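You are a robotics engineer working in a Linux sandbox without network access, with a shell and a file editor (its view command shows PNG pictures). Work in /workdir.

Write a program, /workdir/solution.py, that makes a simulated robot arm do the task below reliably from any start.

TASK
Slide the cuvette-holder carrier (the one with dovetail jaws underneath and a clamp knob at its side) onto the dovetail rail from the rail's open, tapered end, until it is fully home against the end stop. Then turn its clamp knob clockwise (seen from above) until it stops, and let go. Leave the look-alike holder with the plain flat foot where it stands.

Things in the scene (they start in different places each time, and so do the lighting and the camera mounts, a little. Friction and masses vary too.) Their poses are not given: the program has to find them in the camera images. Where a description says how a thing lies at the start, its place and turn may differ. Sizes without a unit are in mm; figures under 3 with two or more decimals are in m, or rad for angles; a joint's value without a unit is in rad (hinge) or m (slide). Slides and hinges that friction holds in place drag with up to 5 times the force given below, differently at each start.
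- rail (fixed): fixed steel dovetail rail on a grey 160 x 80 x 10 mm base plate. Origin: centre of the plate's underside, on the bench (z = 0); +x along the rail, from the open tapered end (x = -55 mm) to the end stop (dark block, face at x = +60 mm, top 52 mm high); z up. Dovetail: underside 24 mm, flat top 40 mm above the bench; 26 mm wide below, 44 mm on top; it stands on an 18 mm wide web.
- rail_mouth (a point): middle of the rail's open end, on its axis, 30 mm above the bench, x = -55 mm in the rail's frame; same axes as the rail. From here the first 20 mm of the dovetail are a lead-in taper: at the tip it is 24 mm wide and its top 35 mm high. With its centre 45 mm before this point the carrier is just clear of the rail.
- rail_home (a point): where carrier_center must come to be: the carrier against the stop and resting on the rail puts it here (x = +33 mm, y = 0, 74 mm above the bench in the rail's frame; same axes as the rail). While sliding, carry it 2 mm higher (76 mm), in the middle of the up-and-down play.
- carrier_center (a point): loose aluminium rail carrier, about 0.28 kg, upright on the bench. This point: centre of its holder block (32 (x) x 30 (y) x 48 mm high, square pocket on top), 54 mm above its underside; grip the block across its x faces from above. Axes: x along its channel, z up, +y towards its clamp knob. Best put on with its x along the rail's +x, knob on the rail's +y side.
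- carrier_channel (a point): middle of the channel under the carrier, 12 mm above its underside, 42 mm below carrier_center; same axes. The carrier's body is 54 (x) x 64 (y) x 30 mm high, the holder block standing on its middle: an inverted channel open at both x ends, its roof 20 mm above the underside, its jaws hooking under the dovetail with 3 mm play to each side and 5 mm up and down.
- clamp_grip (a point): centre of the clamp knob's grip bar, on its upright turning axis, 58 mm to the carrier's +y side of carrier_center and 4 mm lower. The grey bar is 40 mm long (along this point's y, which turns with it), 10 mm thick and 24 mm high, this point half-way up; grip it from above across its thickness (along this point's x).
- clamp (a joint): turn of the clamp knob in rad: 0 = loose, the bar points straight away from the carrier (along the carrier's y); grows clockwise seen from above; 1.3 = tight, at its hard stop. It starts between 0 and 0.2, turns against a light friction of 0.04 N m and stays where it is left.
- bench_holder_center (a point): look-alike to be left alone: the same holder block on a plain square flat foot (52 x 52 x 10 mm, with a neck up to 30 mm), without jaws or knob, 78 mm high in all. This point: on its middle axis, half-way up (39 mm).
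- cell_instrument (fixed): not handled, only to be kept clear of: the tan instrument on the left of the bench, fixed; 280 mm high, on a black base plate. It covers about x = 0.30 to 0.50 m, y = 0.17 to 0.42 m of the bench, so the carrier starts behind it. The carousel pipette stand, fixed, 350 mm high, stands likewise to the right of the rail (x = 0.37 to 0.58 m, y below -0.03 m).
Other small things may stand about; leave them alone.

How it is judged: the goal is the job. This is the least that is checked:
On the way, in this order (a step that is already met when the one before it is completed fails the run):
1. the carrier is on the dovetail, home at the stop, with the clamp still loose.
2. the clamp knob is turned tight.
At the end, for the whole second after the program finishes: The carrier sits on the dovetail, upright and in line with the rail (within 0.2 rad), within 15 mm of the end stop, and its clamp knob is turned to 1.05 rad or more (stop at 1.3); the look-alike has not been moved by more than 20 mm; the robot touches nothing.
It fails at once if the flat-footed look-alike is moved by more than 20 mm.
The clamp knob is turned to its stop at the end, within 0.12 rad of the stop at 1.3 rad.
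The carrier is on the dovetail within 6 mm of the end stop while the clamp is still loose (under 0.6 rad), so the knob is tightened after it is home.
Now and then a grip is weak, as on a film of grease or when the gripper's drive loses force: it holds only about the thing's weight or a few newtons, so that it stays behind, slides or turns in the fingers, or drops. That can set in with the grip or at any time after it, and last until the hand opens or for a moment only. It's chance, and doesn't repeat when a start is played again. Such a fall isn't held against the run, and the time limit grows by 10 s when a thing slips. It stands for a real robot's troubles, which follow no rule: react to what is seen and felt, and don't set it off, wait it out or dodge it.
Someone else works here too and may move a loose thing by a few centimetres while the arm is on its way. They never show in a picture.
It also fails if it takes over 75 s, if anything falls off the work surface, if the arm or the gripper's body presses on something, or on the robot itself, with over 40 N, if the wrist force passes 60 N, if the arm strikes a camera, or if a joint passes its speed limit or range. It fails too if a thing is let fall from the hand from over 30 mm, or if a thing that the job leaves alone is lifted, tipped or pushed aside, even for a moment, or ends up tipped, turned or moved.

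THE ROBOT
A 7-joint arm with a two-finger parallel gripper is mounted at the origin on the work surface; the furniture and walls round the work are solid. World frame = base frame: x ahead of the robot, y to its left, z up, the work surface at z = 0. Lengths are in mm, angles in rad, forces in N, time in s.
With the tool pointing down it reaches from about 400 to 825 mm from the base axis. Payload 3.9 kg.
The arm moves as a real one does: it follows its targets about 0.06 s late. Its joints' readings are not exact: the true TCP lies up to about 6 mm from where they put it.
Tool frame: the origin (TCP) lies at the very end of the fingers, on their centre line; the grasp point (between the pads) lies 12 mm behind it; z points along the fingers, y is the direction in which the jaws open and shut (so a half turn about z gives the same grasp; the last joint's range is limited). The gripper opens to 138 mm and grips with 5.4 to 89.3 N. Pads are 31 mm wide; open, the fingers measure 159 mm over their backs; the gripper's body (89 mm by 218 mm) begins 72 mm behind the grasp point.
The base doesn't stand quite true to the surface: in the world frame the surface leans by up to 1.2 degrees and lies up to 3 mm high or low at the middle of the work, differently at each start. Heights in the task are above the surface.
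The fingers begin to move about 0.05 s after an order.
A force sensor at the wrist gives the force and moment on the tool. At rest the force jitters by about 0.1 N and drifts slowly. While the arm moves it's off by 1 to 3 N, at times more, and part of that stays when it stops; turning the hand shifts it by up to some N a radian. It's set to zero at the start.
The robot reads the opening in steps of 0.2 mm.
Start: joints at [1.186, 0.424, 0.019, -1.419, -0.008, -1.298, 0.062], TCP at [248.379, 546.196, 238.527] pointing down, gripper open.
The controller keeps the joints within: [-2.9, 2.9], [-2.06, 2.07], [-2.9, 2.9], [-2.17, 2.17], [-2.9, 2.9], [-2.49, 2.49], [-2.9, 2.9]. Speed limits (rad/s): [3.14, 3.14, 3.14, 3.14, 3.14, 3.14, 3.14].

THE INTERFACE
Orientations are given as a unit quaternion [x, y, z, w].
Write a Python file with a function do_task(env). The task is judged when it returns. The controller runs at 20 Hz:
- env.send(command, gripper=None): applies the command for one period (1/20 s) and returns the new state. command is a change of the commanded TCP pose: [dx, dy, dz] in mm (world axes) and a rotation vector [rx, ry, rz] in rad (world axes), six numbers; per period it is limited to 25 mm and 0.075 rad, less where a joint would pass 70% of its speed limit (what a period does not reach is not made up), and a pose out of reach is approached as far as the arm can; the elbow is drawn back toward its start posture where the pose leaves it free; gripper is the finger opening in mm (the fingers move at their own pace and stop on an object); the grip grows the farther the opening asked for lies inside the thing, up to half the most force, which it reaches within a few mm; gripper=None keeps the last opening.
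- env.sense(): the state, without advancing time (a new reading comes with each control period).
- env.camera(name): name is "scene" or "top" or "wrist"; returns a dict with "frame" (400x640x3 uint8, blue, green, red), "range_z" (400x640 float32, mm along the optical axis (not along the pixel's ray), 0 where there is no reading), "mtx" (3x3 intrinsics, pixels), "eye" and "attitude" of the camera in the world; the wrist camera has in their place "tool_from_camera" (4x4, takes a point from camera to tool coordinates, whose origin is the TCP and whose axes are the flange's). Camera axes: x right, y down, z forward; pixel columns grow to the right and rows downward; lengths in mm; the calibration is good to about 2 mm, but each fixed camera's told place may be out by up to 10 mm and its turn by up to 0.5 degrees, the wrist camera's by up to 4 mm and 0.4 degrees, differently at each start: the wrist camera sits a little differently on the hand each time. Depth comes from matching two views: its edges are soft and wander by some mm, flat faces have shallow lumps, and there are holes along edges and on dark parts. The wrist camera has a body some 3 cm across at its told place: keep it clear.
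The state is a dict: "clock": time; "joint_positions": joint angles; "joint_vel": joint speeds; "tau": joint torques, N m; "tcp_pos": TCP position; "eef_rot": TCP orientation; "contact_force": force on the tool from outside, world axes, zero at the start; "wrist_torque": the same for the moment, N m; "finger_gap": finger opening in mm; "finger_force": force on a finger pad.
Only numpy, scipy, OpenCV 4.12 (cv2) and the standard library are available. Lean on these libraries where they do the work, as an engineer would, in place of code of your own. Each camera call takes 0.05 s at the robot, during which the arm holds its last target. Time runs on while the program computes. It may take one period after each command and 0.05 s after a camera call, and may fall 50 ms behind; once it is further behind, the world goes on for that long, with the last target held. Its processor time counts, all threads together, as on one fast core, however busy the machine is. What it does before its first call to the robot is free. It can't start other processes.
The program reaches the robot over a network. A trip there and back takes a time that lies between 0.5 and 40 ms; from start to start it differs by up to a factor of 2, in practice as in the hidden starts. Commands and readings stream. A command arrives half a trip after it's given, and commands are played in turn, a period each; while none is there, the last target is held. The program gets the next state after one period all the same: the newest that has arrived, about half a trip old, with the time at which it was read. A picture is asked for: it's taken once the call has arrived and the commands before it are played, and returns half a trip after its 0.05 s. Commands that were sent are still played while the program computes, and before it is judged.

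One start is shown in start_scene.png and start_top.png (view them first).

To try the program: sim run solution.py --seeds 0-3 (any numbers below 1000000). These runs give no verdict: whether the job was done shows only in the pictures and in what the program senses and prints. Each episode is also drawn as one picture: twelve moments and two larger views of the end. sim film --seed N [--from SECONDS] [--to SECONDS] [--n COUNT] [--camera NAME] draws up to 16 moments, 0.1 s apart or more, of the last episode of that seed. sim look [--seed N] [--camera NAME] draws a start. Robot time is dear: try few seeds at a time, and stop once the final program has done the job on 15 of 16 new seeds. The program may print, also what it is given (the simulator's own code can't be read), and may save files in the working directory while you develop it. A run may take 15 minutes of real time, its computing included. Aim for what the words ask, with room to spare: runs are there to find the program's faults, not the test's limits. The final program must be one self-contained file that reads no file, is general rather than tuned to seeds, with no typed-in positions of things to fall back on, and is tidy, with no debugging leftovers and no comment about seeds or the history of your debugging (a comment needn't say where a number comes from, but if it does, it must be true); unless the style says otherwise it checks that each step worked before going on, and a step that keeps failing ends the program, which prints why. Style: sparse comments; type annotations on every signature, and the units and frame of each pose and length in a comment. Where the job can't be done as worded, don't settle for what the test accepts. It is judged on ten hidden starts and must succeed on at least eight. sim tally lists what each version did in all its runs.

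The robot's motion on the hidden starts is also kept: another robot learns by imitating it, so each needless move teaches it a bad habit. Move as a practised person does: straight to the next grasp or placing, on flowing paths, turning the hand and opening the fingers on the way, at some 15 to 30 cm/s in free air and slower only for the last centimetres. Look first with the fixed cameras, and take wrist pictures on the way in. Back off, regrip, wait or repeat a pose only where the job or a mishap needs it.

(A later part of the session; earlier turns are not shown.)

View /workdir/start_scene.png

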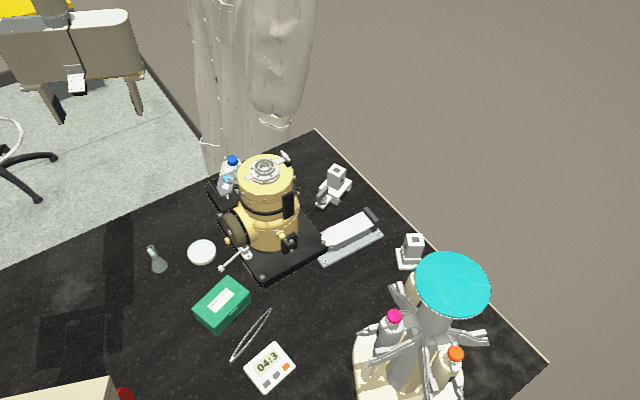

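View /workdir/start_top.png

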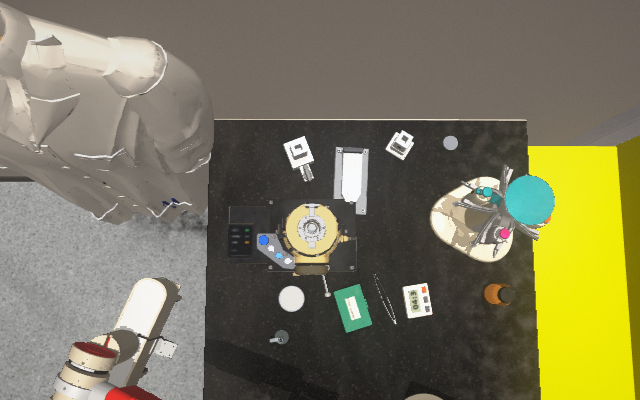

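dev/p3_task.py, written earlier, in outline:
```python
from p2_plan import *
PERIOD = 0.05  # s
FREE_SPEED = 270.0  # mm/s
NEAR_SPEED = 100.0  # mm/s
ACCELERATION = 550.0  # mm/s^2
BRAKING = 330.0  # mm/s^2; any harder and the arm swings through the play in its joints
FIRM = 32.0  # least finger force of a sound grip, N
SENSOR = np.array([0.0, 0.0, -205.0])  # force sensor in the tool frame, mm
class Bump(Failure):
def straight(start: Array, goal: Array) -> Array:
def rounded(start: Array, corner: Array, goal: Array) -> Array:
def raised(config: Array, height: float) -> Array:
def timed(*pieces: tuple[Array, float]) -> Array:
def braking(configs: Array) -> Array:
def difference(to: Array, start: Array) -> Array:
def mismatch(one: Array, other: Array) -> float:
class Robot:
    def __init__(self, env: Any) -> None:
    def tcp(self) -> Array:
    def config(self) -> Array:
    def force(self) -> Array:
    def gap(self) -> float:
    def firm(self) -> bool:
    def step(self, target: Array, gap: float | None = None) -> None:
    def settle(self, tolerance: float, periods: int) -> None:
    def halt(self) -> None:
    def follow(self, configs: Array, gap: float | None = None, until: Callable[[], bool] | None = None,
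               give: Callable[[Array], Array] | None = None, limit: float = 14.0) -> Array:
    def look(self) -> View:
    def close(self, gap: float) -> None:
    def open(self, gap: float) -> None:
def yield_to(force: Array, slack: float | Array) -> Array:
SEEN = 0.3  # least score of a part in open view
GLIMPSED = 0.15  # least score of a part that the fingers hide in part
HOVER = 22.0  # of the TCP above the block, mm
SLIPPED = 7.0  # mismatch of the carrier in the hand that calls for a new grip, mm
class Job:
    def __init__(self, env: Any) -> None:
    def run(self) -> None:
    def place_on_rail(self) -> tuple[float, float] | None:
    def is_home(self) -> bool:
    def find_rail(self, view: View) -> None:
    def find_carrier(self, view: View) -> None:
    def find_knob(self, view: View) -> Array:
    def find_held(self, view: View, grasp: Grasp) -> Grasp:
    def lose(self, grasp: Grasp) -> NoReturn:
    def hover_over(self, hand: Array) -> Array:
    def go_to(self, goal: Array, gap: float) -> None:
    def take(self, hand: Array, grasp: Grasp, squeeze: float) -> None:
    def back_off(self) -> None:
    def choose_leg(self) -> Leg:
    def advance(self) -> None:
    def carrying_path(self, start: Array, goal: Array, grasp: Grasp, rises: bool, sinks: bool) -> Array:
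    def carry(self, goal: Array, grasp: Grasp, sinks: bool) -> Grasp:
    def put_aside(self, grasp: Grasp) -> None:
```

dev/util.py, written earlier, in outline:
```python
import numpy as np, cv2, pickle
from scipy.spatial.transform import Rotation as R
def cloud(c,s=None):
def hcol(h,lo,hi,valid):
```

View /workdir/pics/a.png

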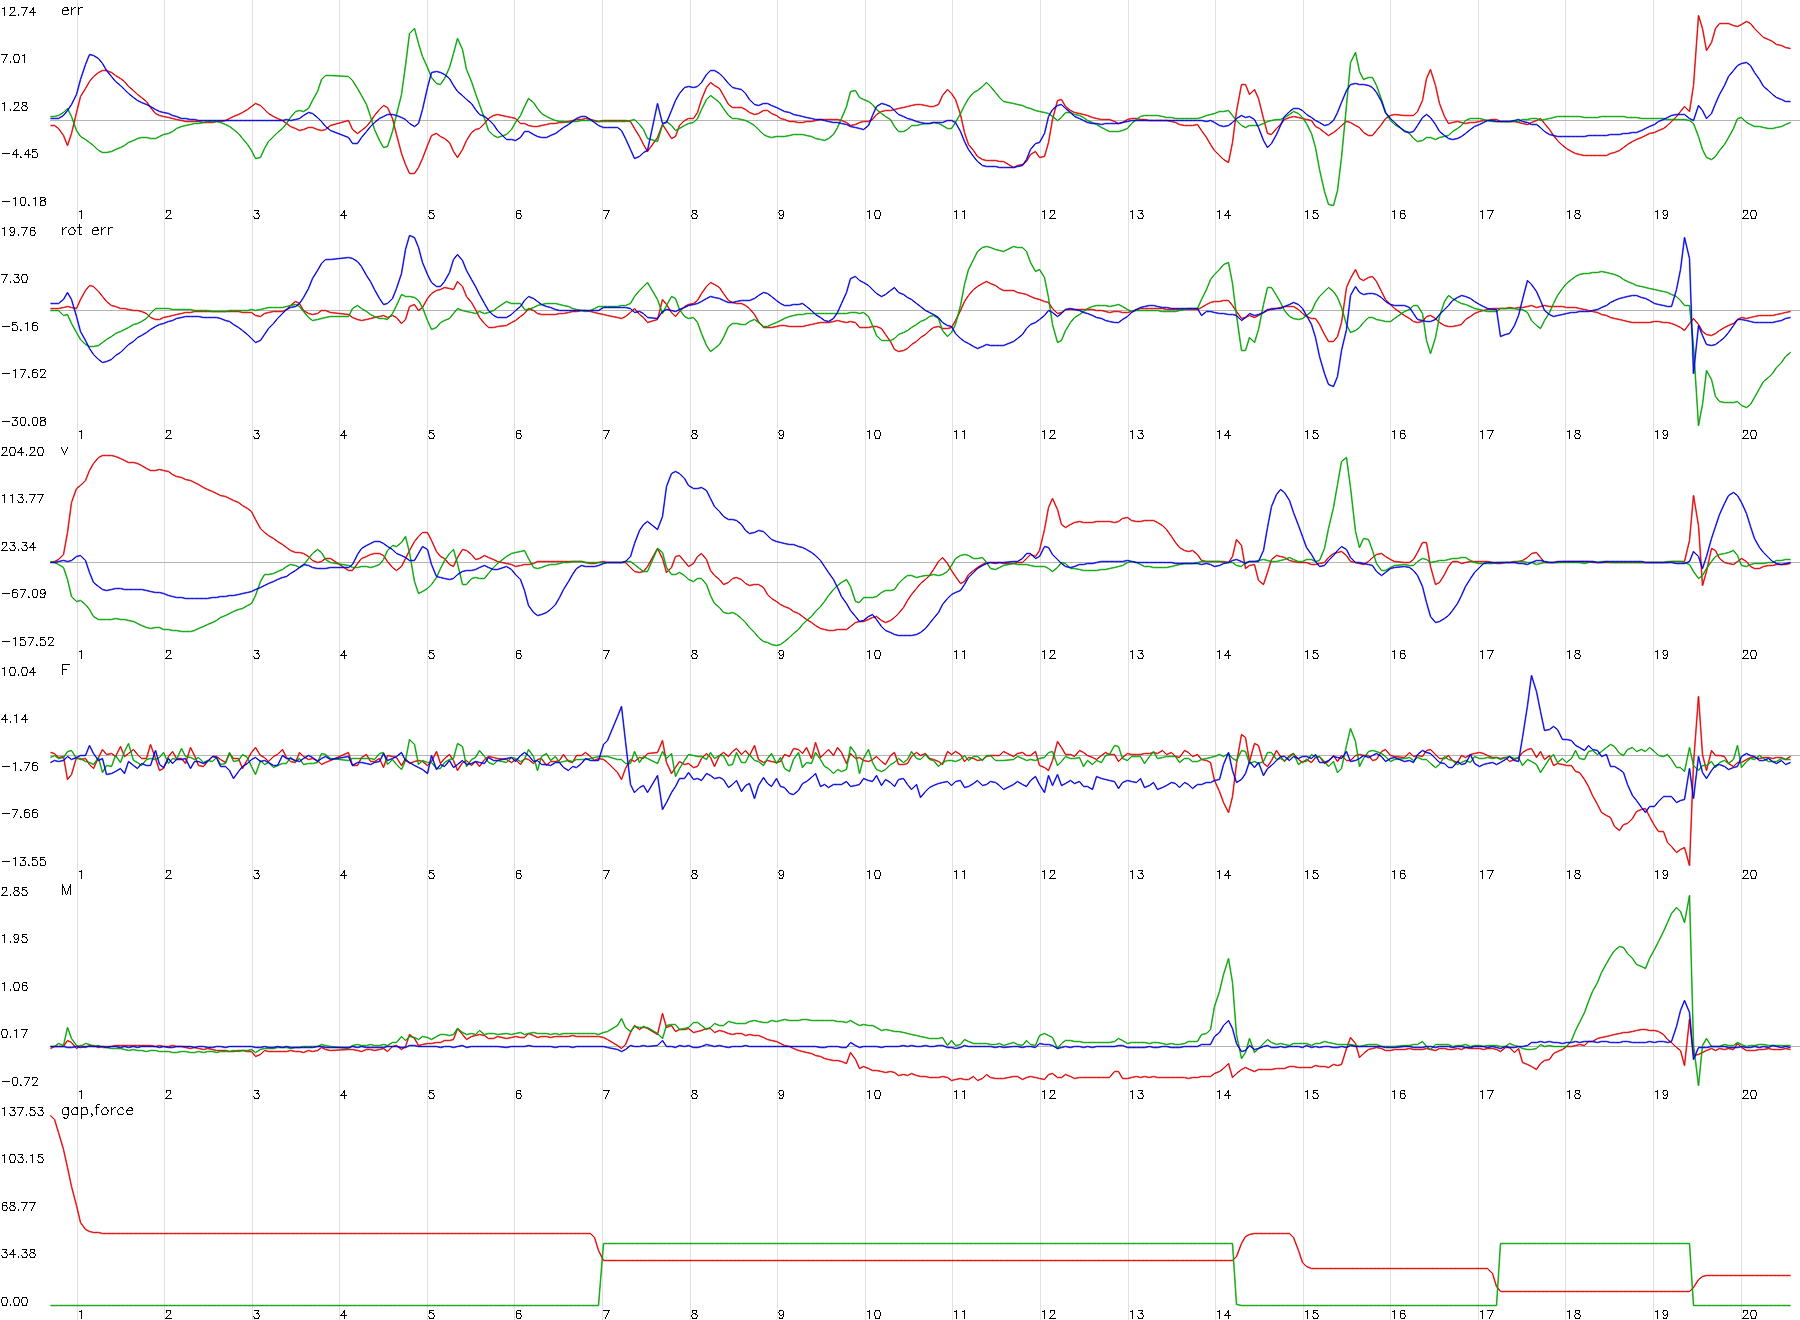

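```bash
cd /workdir; cat > dev/t12.py <<'E'
from p3_task import *
import pickle
from util import plot
np.set_printoptions(precision=4,suppress=True,linewidth=200)
AX=np.array([(0,0,1),(0,1,0),(0,0,1),(0,-1,0),(0,0,1),(0,-1,0),(0,0,1)],float)
LK=np.array([(0,0,233.9),(0,65.6,0),(0,0,501.9),(0,-57,0),(0,0,406.1),(0,-41.4,0),(0,0,342.8)])
def jac(q):
    Rm=np.eye(3);p=np.zeros(3);ax=[];ps=[]
    for a,l,x in zip(AX,LK,q):
        ax.append(Rm@a);ps.append(p);Rm=Rm@Rotation.from_rotvec(a*x).as_matrix();p=p+Rm@l
    ax=np.array(ax);return np.vstack([np.cross(ax,p-np.array(ps)).T,ax.T]),p
if __name__=='__main__':
    log,pics=pickle.load(open('data/explore.pkl','rb'))
    g=lambda k:np.array([s[k] for s,_,_ in log]);t=g('clock');Q=g('joint_positions');V=g('joint_vel');tau=g('tau')
    print(jac(Q[5])[1]-g('tcp_pos')[5])
    C=[rigid(Rotation.from_quat(q),p) for _,p,q in log];P=[rigid(Rotation.from_quat(s['eef_rot']),s['tcp_pos']) for s,_,_ in log]
    W=np.array([1,1,1,500,500,500.]);n=len(t)
    E=np.array([(difference(P[i],C[max(i-1,0)])+difference(P[i],C[max(i-2,0)]))/2 for i in range(n)])
    Js=np.array([jac(q)[0] for q in Q]);S=np.zeros_like(V)
    for i in range(1,n): S[i]=np.where(abs(V[i])>0.012,np.sign(V[i]),S[i-1])
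    A=np.gradient(V,t,axis=0);k=np.arange(8,n)
    def fit(F,name):
        X=np.concatenate([Js*f[:,None,:] for f in F]+[np.tile(np.eye(6),(n,1,1))],2)*W[:,None]
        x=np.linalg.lstsq(X[k].reshape(-1,X.shape[2]),(E*W)[k].ravel(),rcond=None)[0];r=(E*W-X@x);print(name,r[k].std(0),'\n',x[:-6].reshape(-1,7));return r
    fit([V],'lag');r1=fit([V,S],'sign');r2=fit([V,S,A],'sign+acc');r3=fit([V,tau-tau.mean(0)],'tau')
    # null-space model
    q0=np.array([1.186,0.424,0.019,-1.419,-0.008,-1.298,0.062])
    for sc in (1000,500,200):
      w=np.array([1,1,1,sc,sc,sc.]);num=[];X=[]
      for i in k:
        nv=np.linalg.svd(Js[i]*w[:,None])[2][-1];num.append(nv@V[i]);X.append(nv*(q0-Q[i]))
      X=np.array(X);num=np.array(num);x=np.linalg.lstsq(X,num,rcond=None)[0];print(sc,x,num.std(),(num-X@x).std(),nv)
    plot(t,[(E-E[k].mean(0))[:,:3],r1[:,:3],r2[:,:3],V[:,:4].clip(-.1,.1),tau[:,[0,2]],tau[:,[1,3]]],['E','r sign','r acc','qd','tau13','tau24'],'pics/a.png',Hh=220)
E
python dev/t12.py
```

View /workdir/pics/a.png

```text
  File "/workdir/dev/t12.py", line 29
    w=np.array([1,1,1,sc,sc,sc.]);num=[];X=[]
                               ^
SyntaxError: invalid syntax
```

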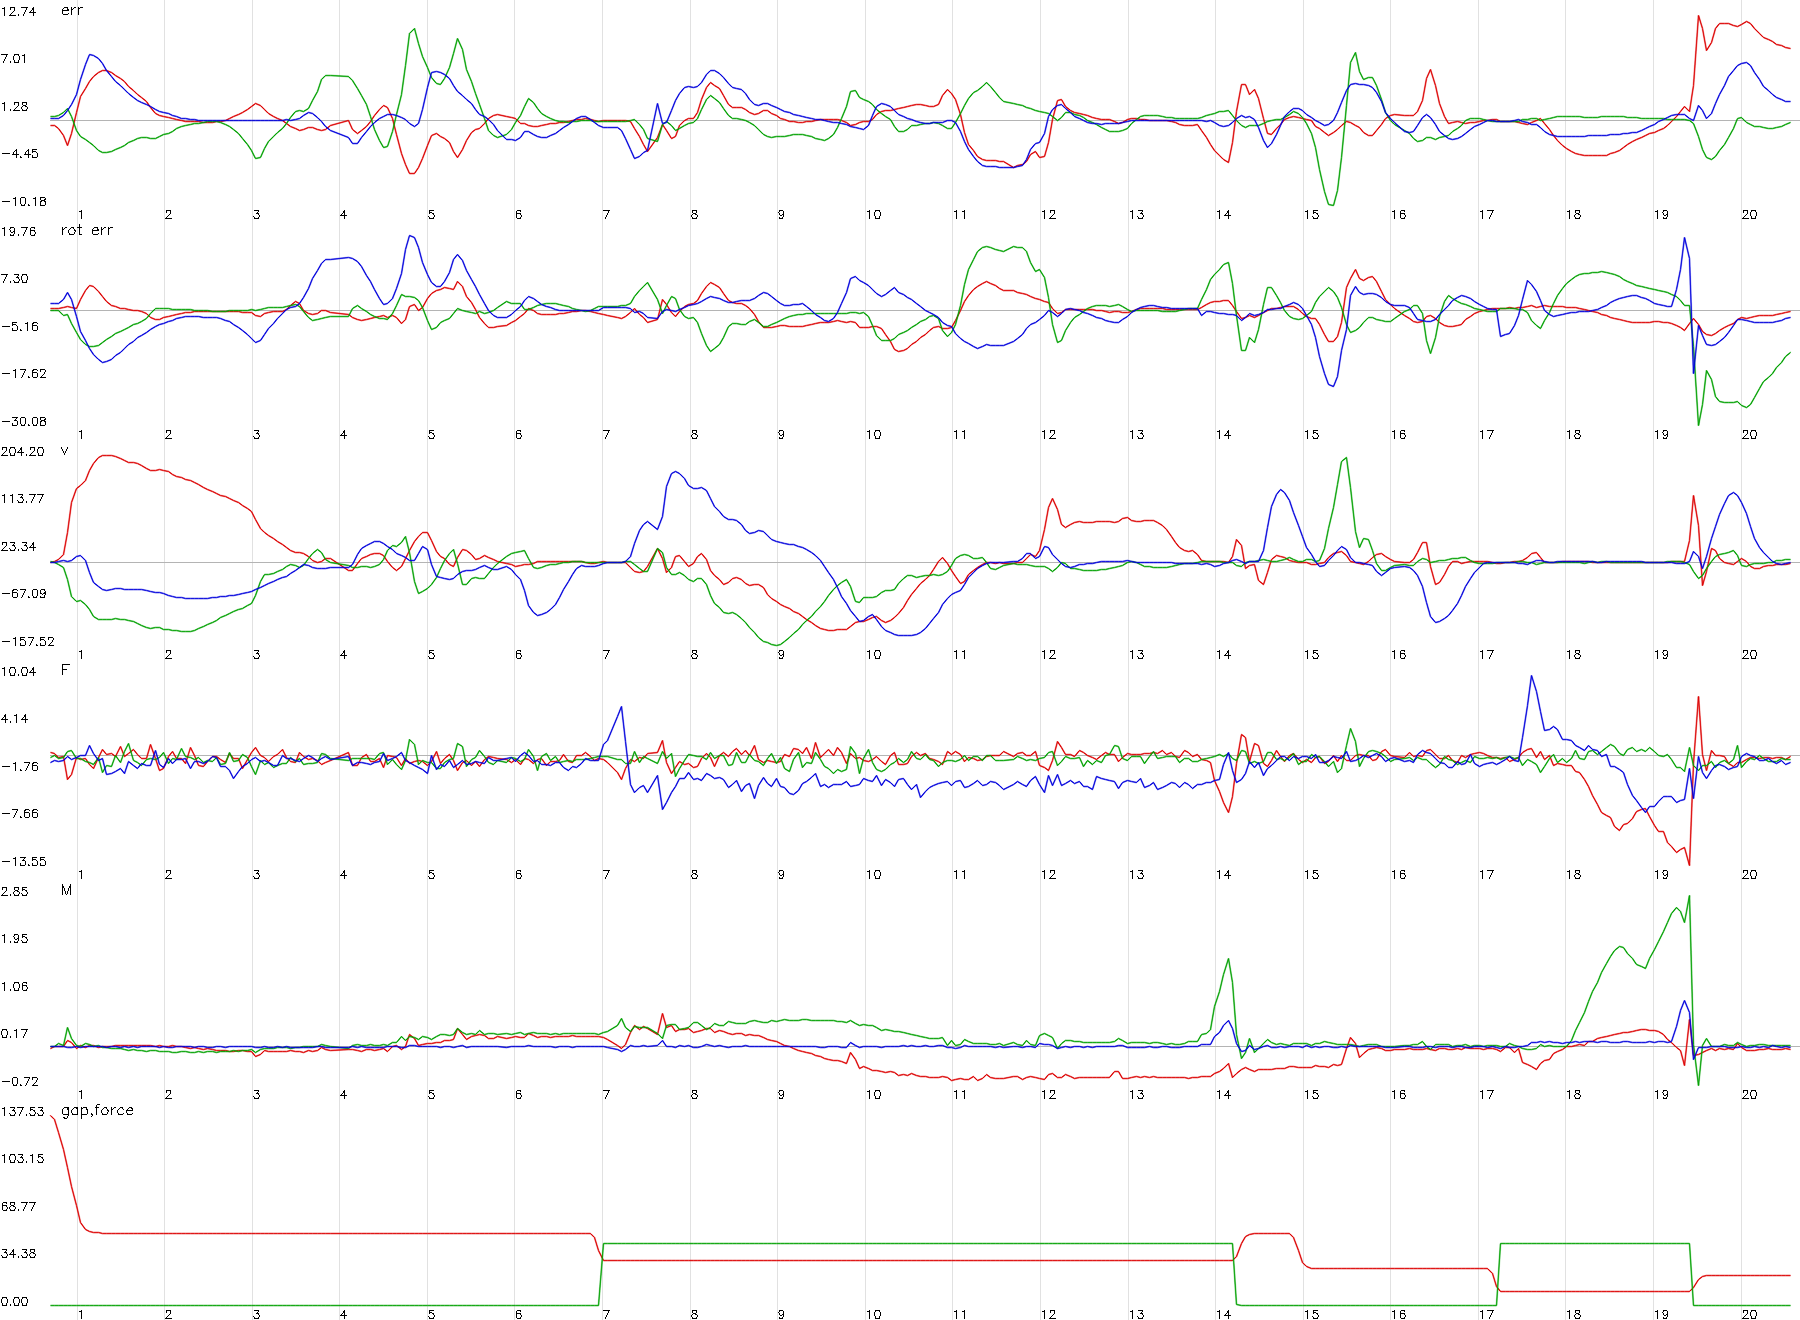

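```bash
cd /workdir; sed -i 's/sc,sc,sc\.\]/sc,sc,sc]/' dev/t12.py; python dev/t12.py
```

View /workdir/pics/a.png

```text
[-0.0163 -0.0139  0.0454]
lag [2.2707 2.1162 1.4774 2.7311 2.6788 2.0128] 
 [[ 0.0057 -0.0111 -0.0049 -0.0025 -0.0006  0.0072  0.0066]]
sign [2.2141 2.0665 1.4184 2.6923 2.6043 1.9585] 
 [[ 0.0057 -0.0155  0.0025  0.0041 -0.0039  0.0113  0.0054]
 [ 0.0001  0.0003 -0.0008 -0.0024  0.0004 -0.0019  0.0007]]
sign+acc [1.7912 1.2374 1.372  2.5621 2.5617 1.2371] 
 [[ 0.0076 -0.0167  0.0082  0.004  -0.0054  0.0111  0.0055]
 [-0.0006  0.0002 -0.0011 -0.0026  0.0006 -0.0019  0.0008]
 [-0.0078 -0.0033 -0.0049 -0.0031  0.0014 -0.0009 -0.0002]]
tau [1.8248 1.7289 1.3703 2.786  2.6302 1.7118] 
 [[ 0.0149 -0.0124  0.0056  0.0081  0.004   0.0161  0.0092]
 [-0.001  -0.     -0.0006 -0.0006 -0.0018 -0.0054  0.0002]]
1000 [ 0.0095  0.4376  0.5687  0.7033  0.2496 -0.444   0.0023] 0.05293590319324669 0.01987703000744187 [-0.5339 -0.1585  0.6861 -0.115  -0.3305  0.0348  0.3089]
500 [ 0.0095  0.4376  0.5687  0.7033  0.2496 -0.444   0.0023] 0.055045986393560314 0.019874881126828878 [-0.5339 -0.1585  0.6861 -0.115  -0.3305  0.0348  0.3089]
200 [ 0.0095  0.4376  0.5687  0.7033  0.2496 -0.444   0.0023] 0.06273619489095376 0.019875033533009727 [-0.5339 -0.1585  0.6861 -0.115  -0.3305  0.0348  0.3089]
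```

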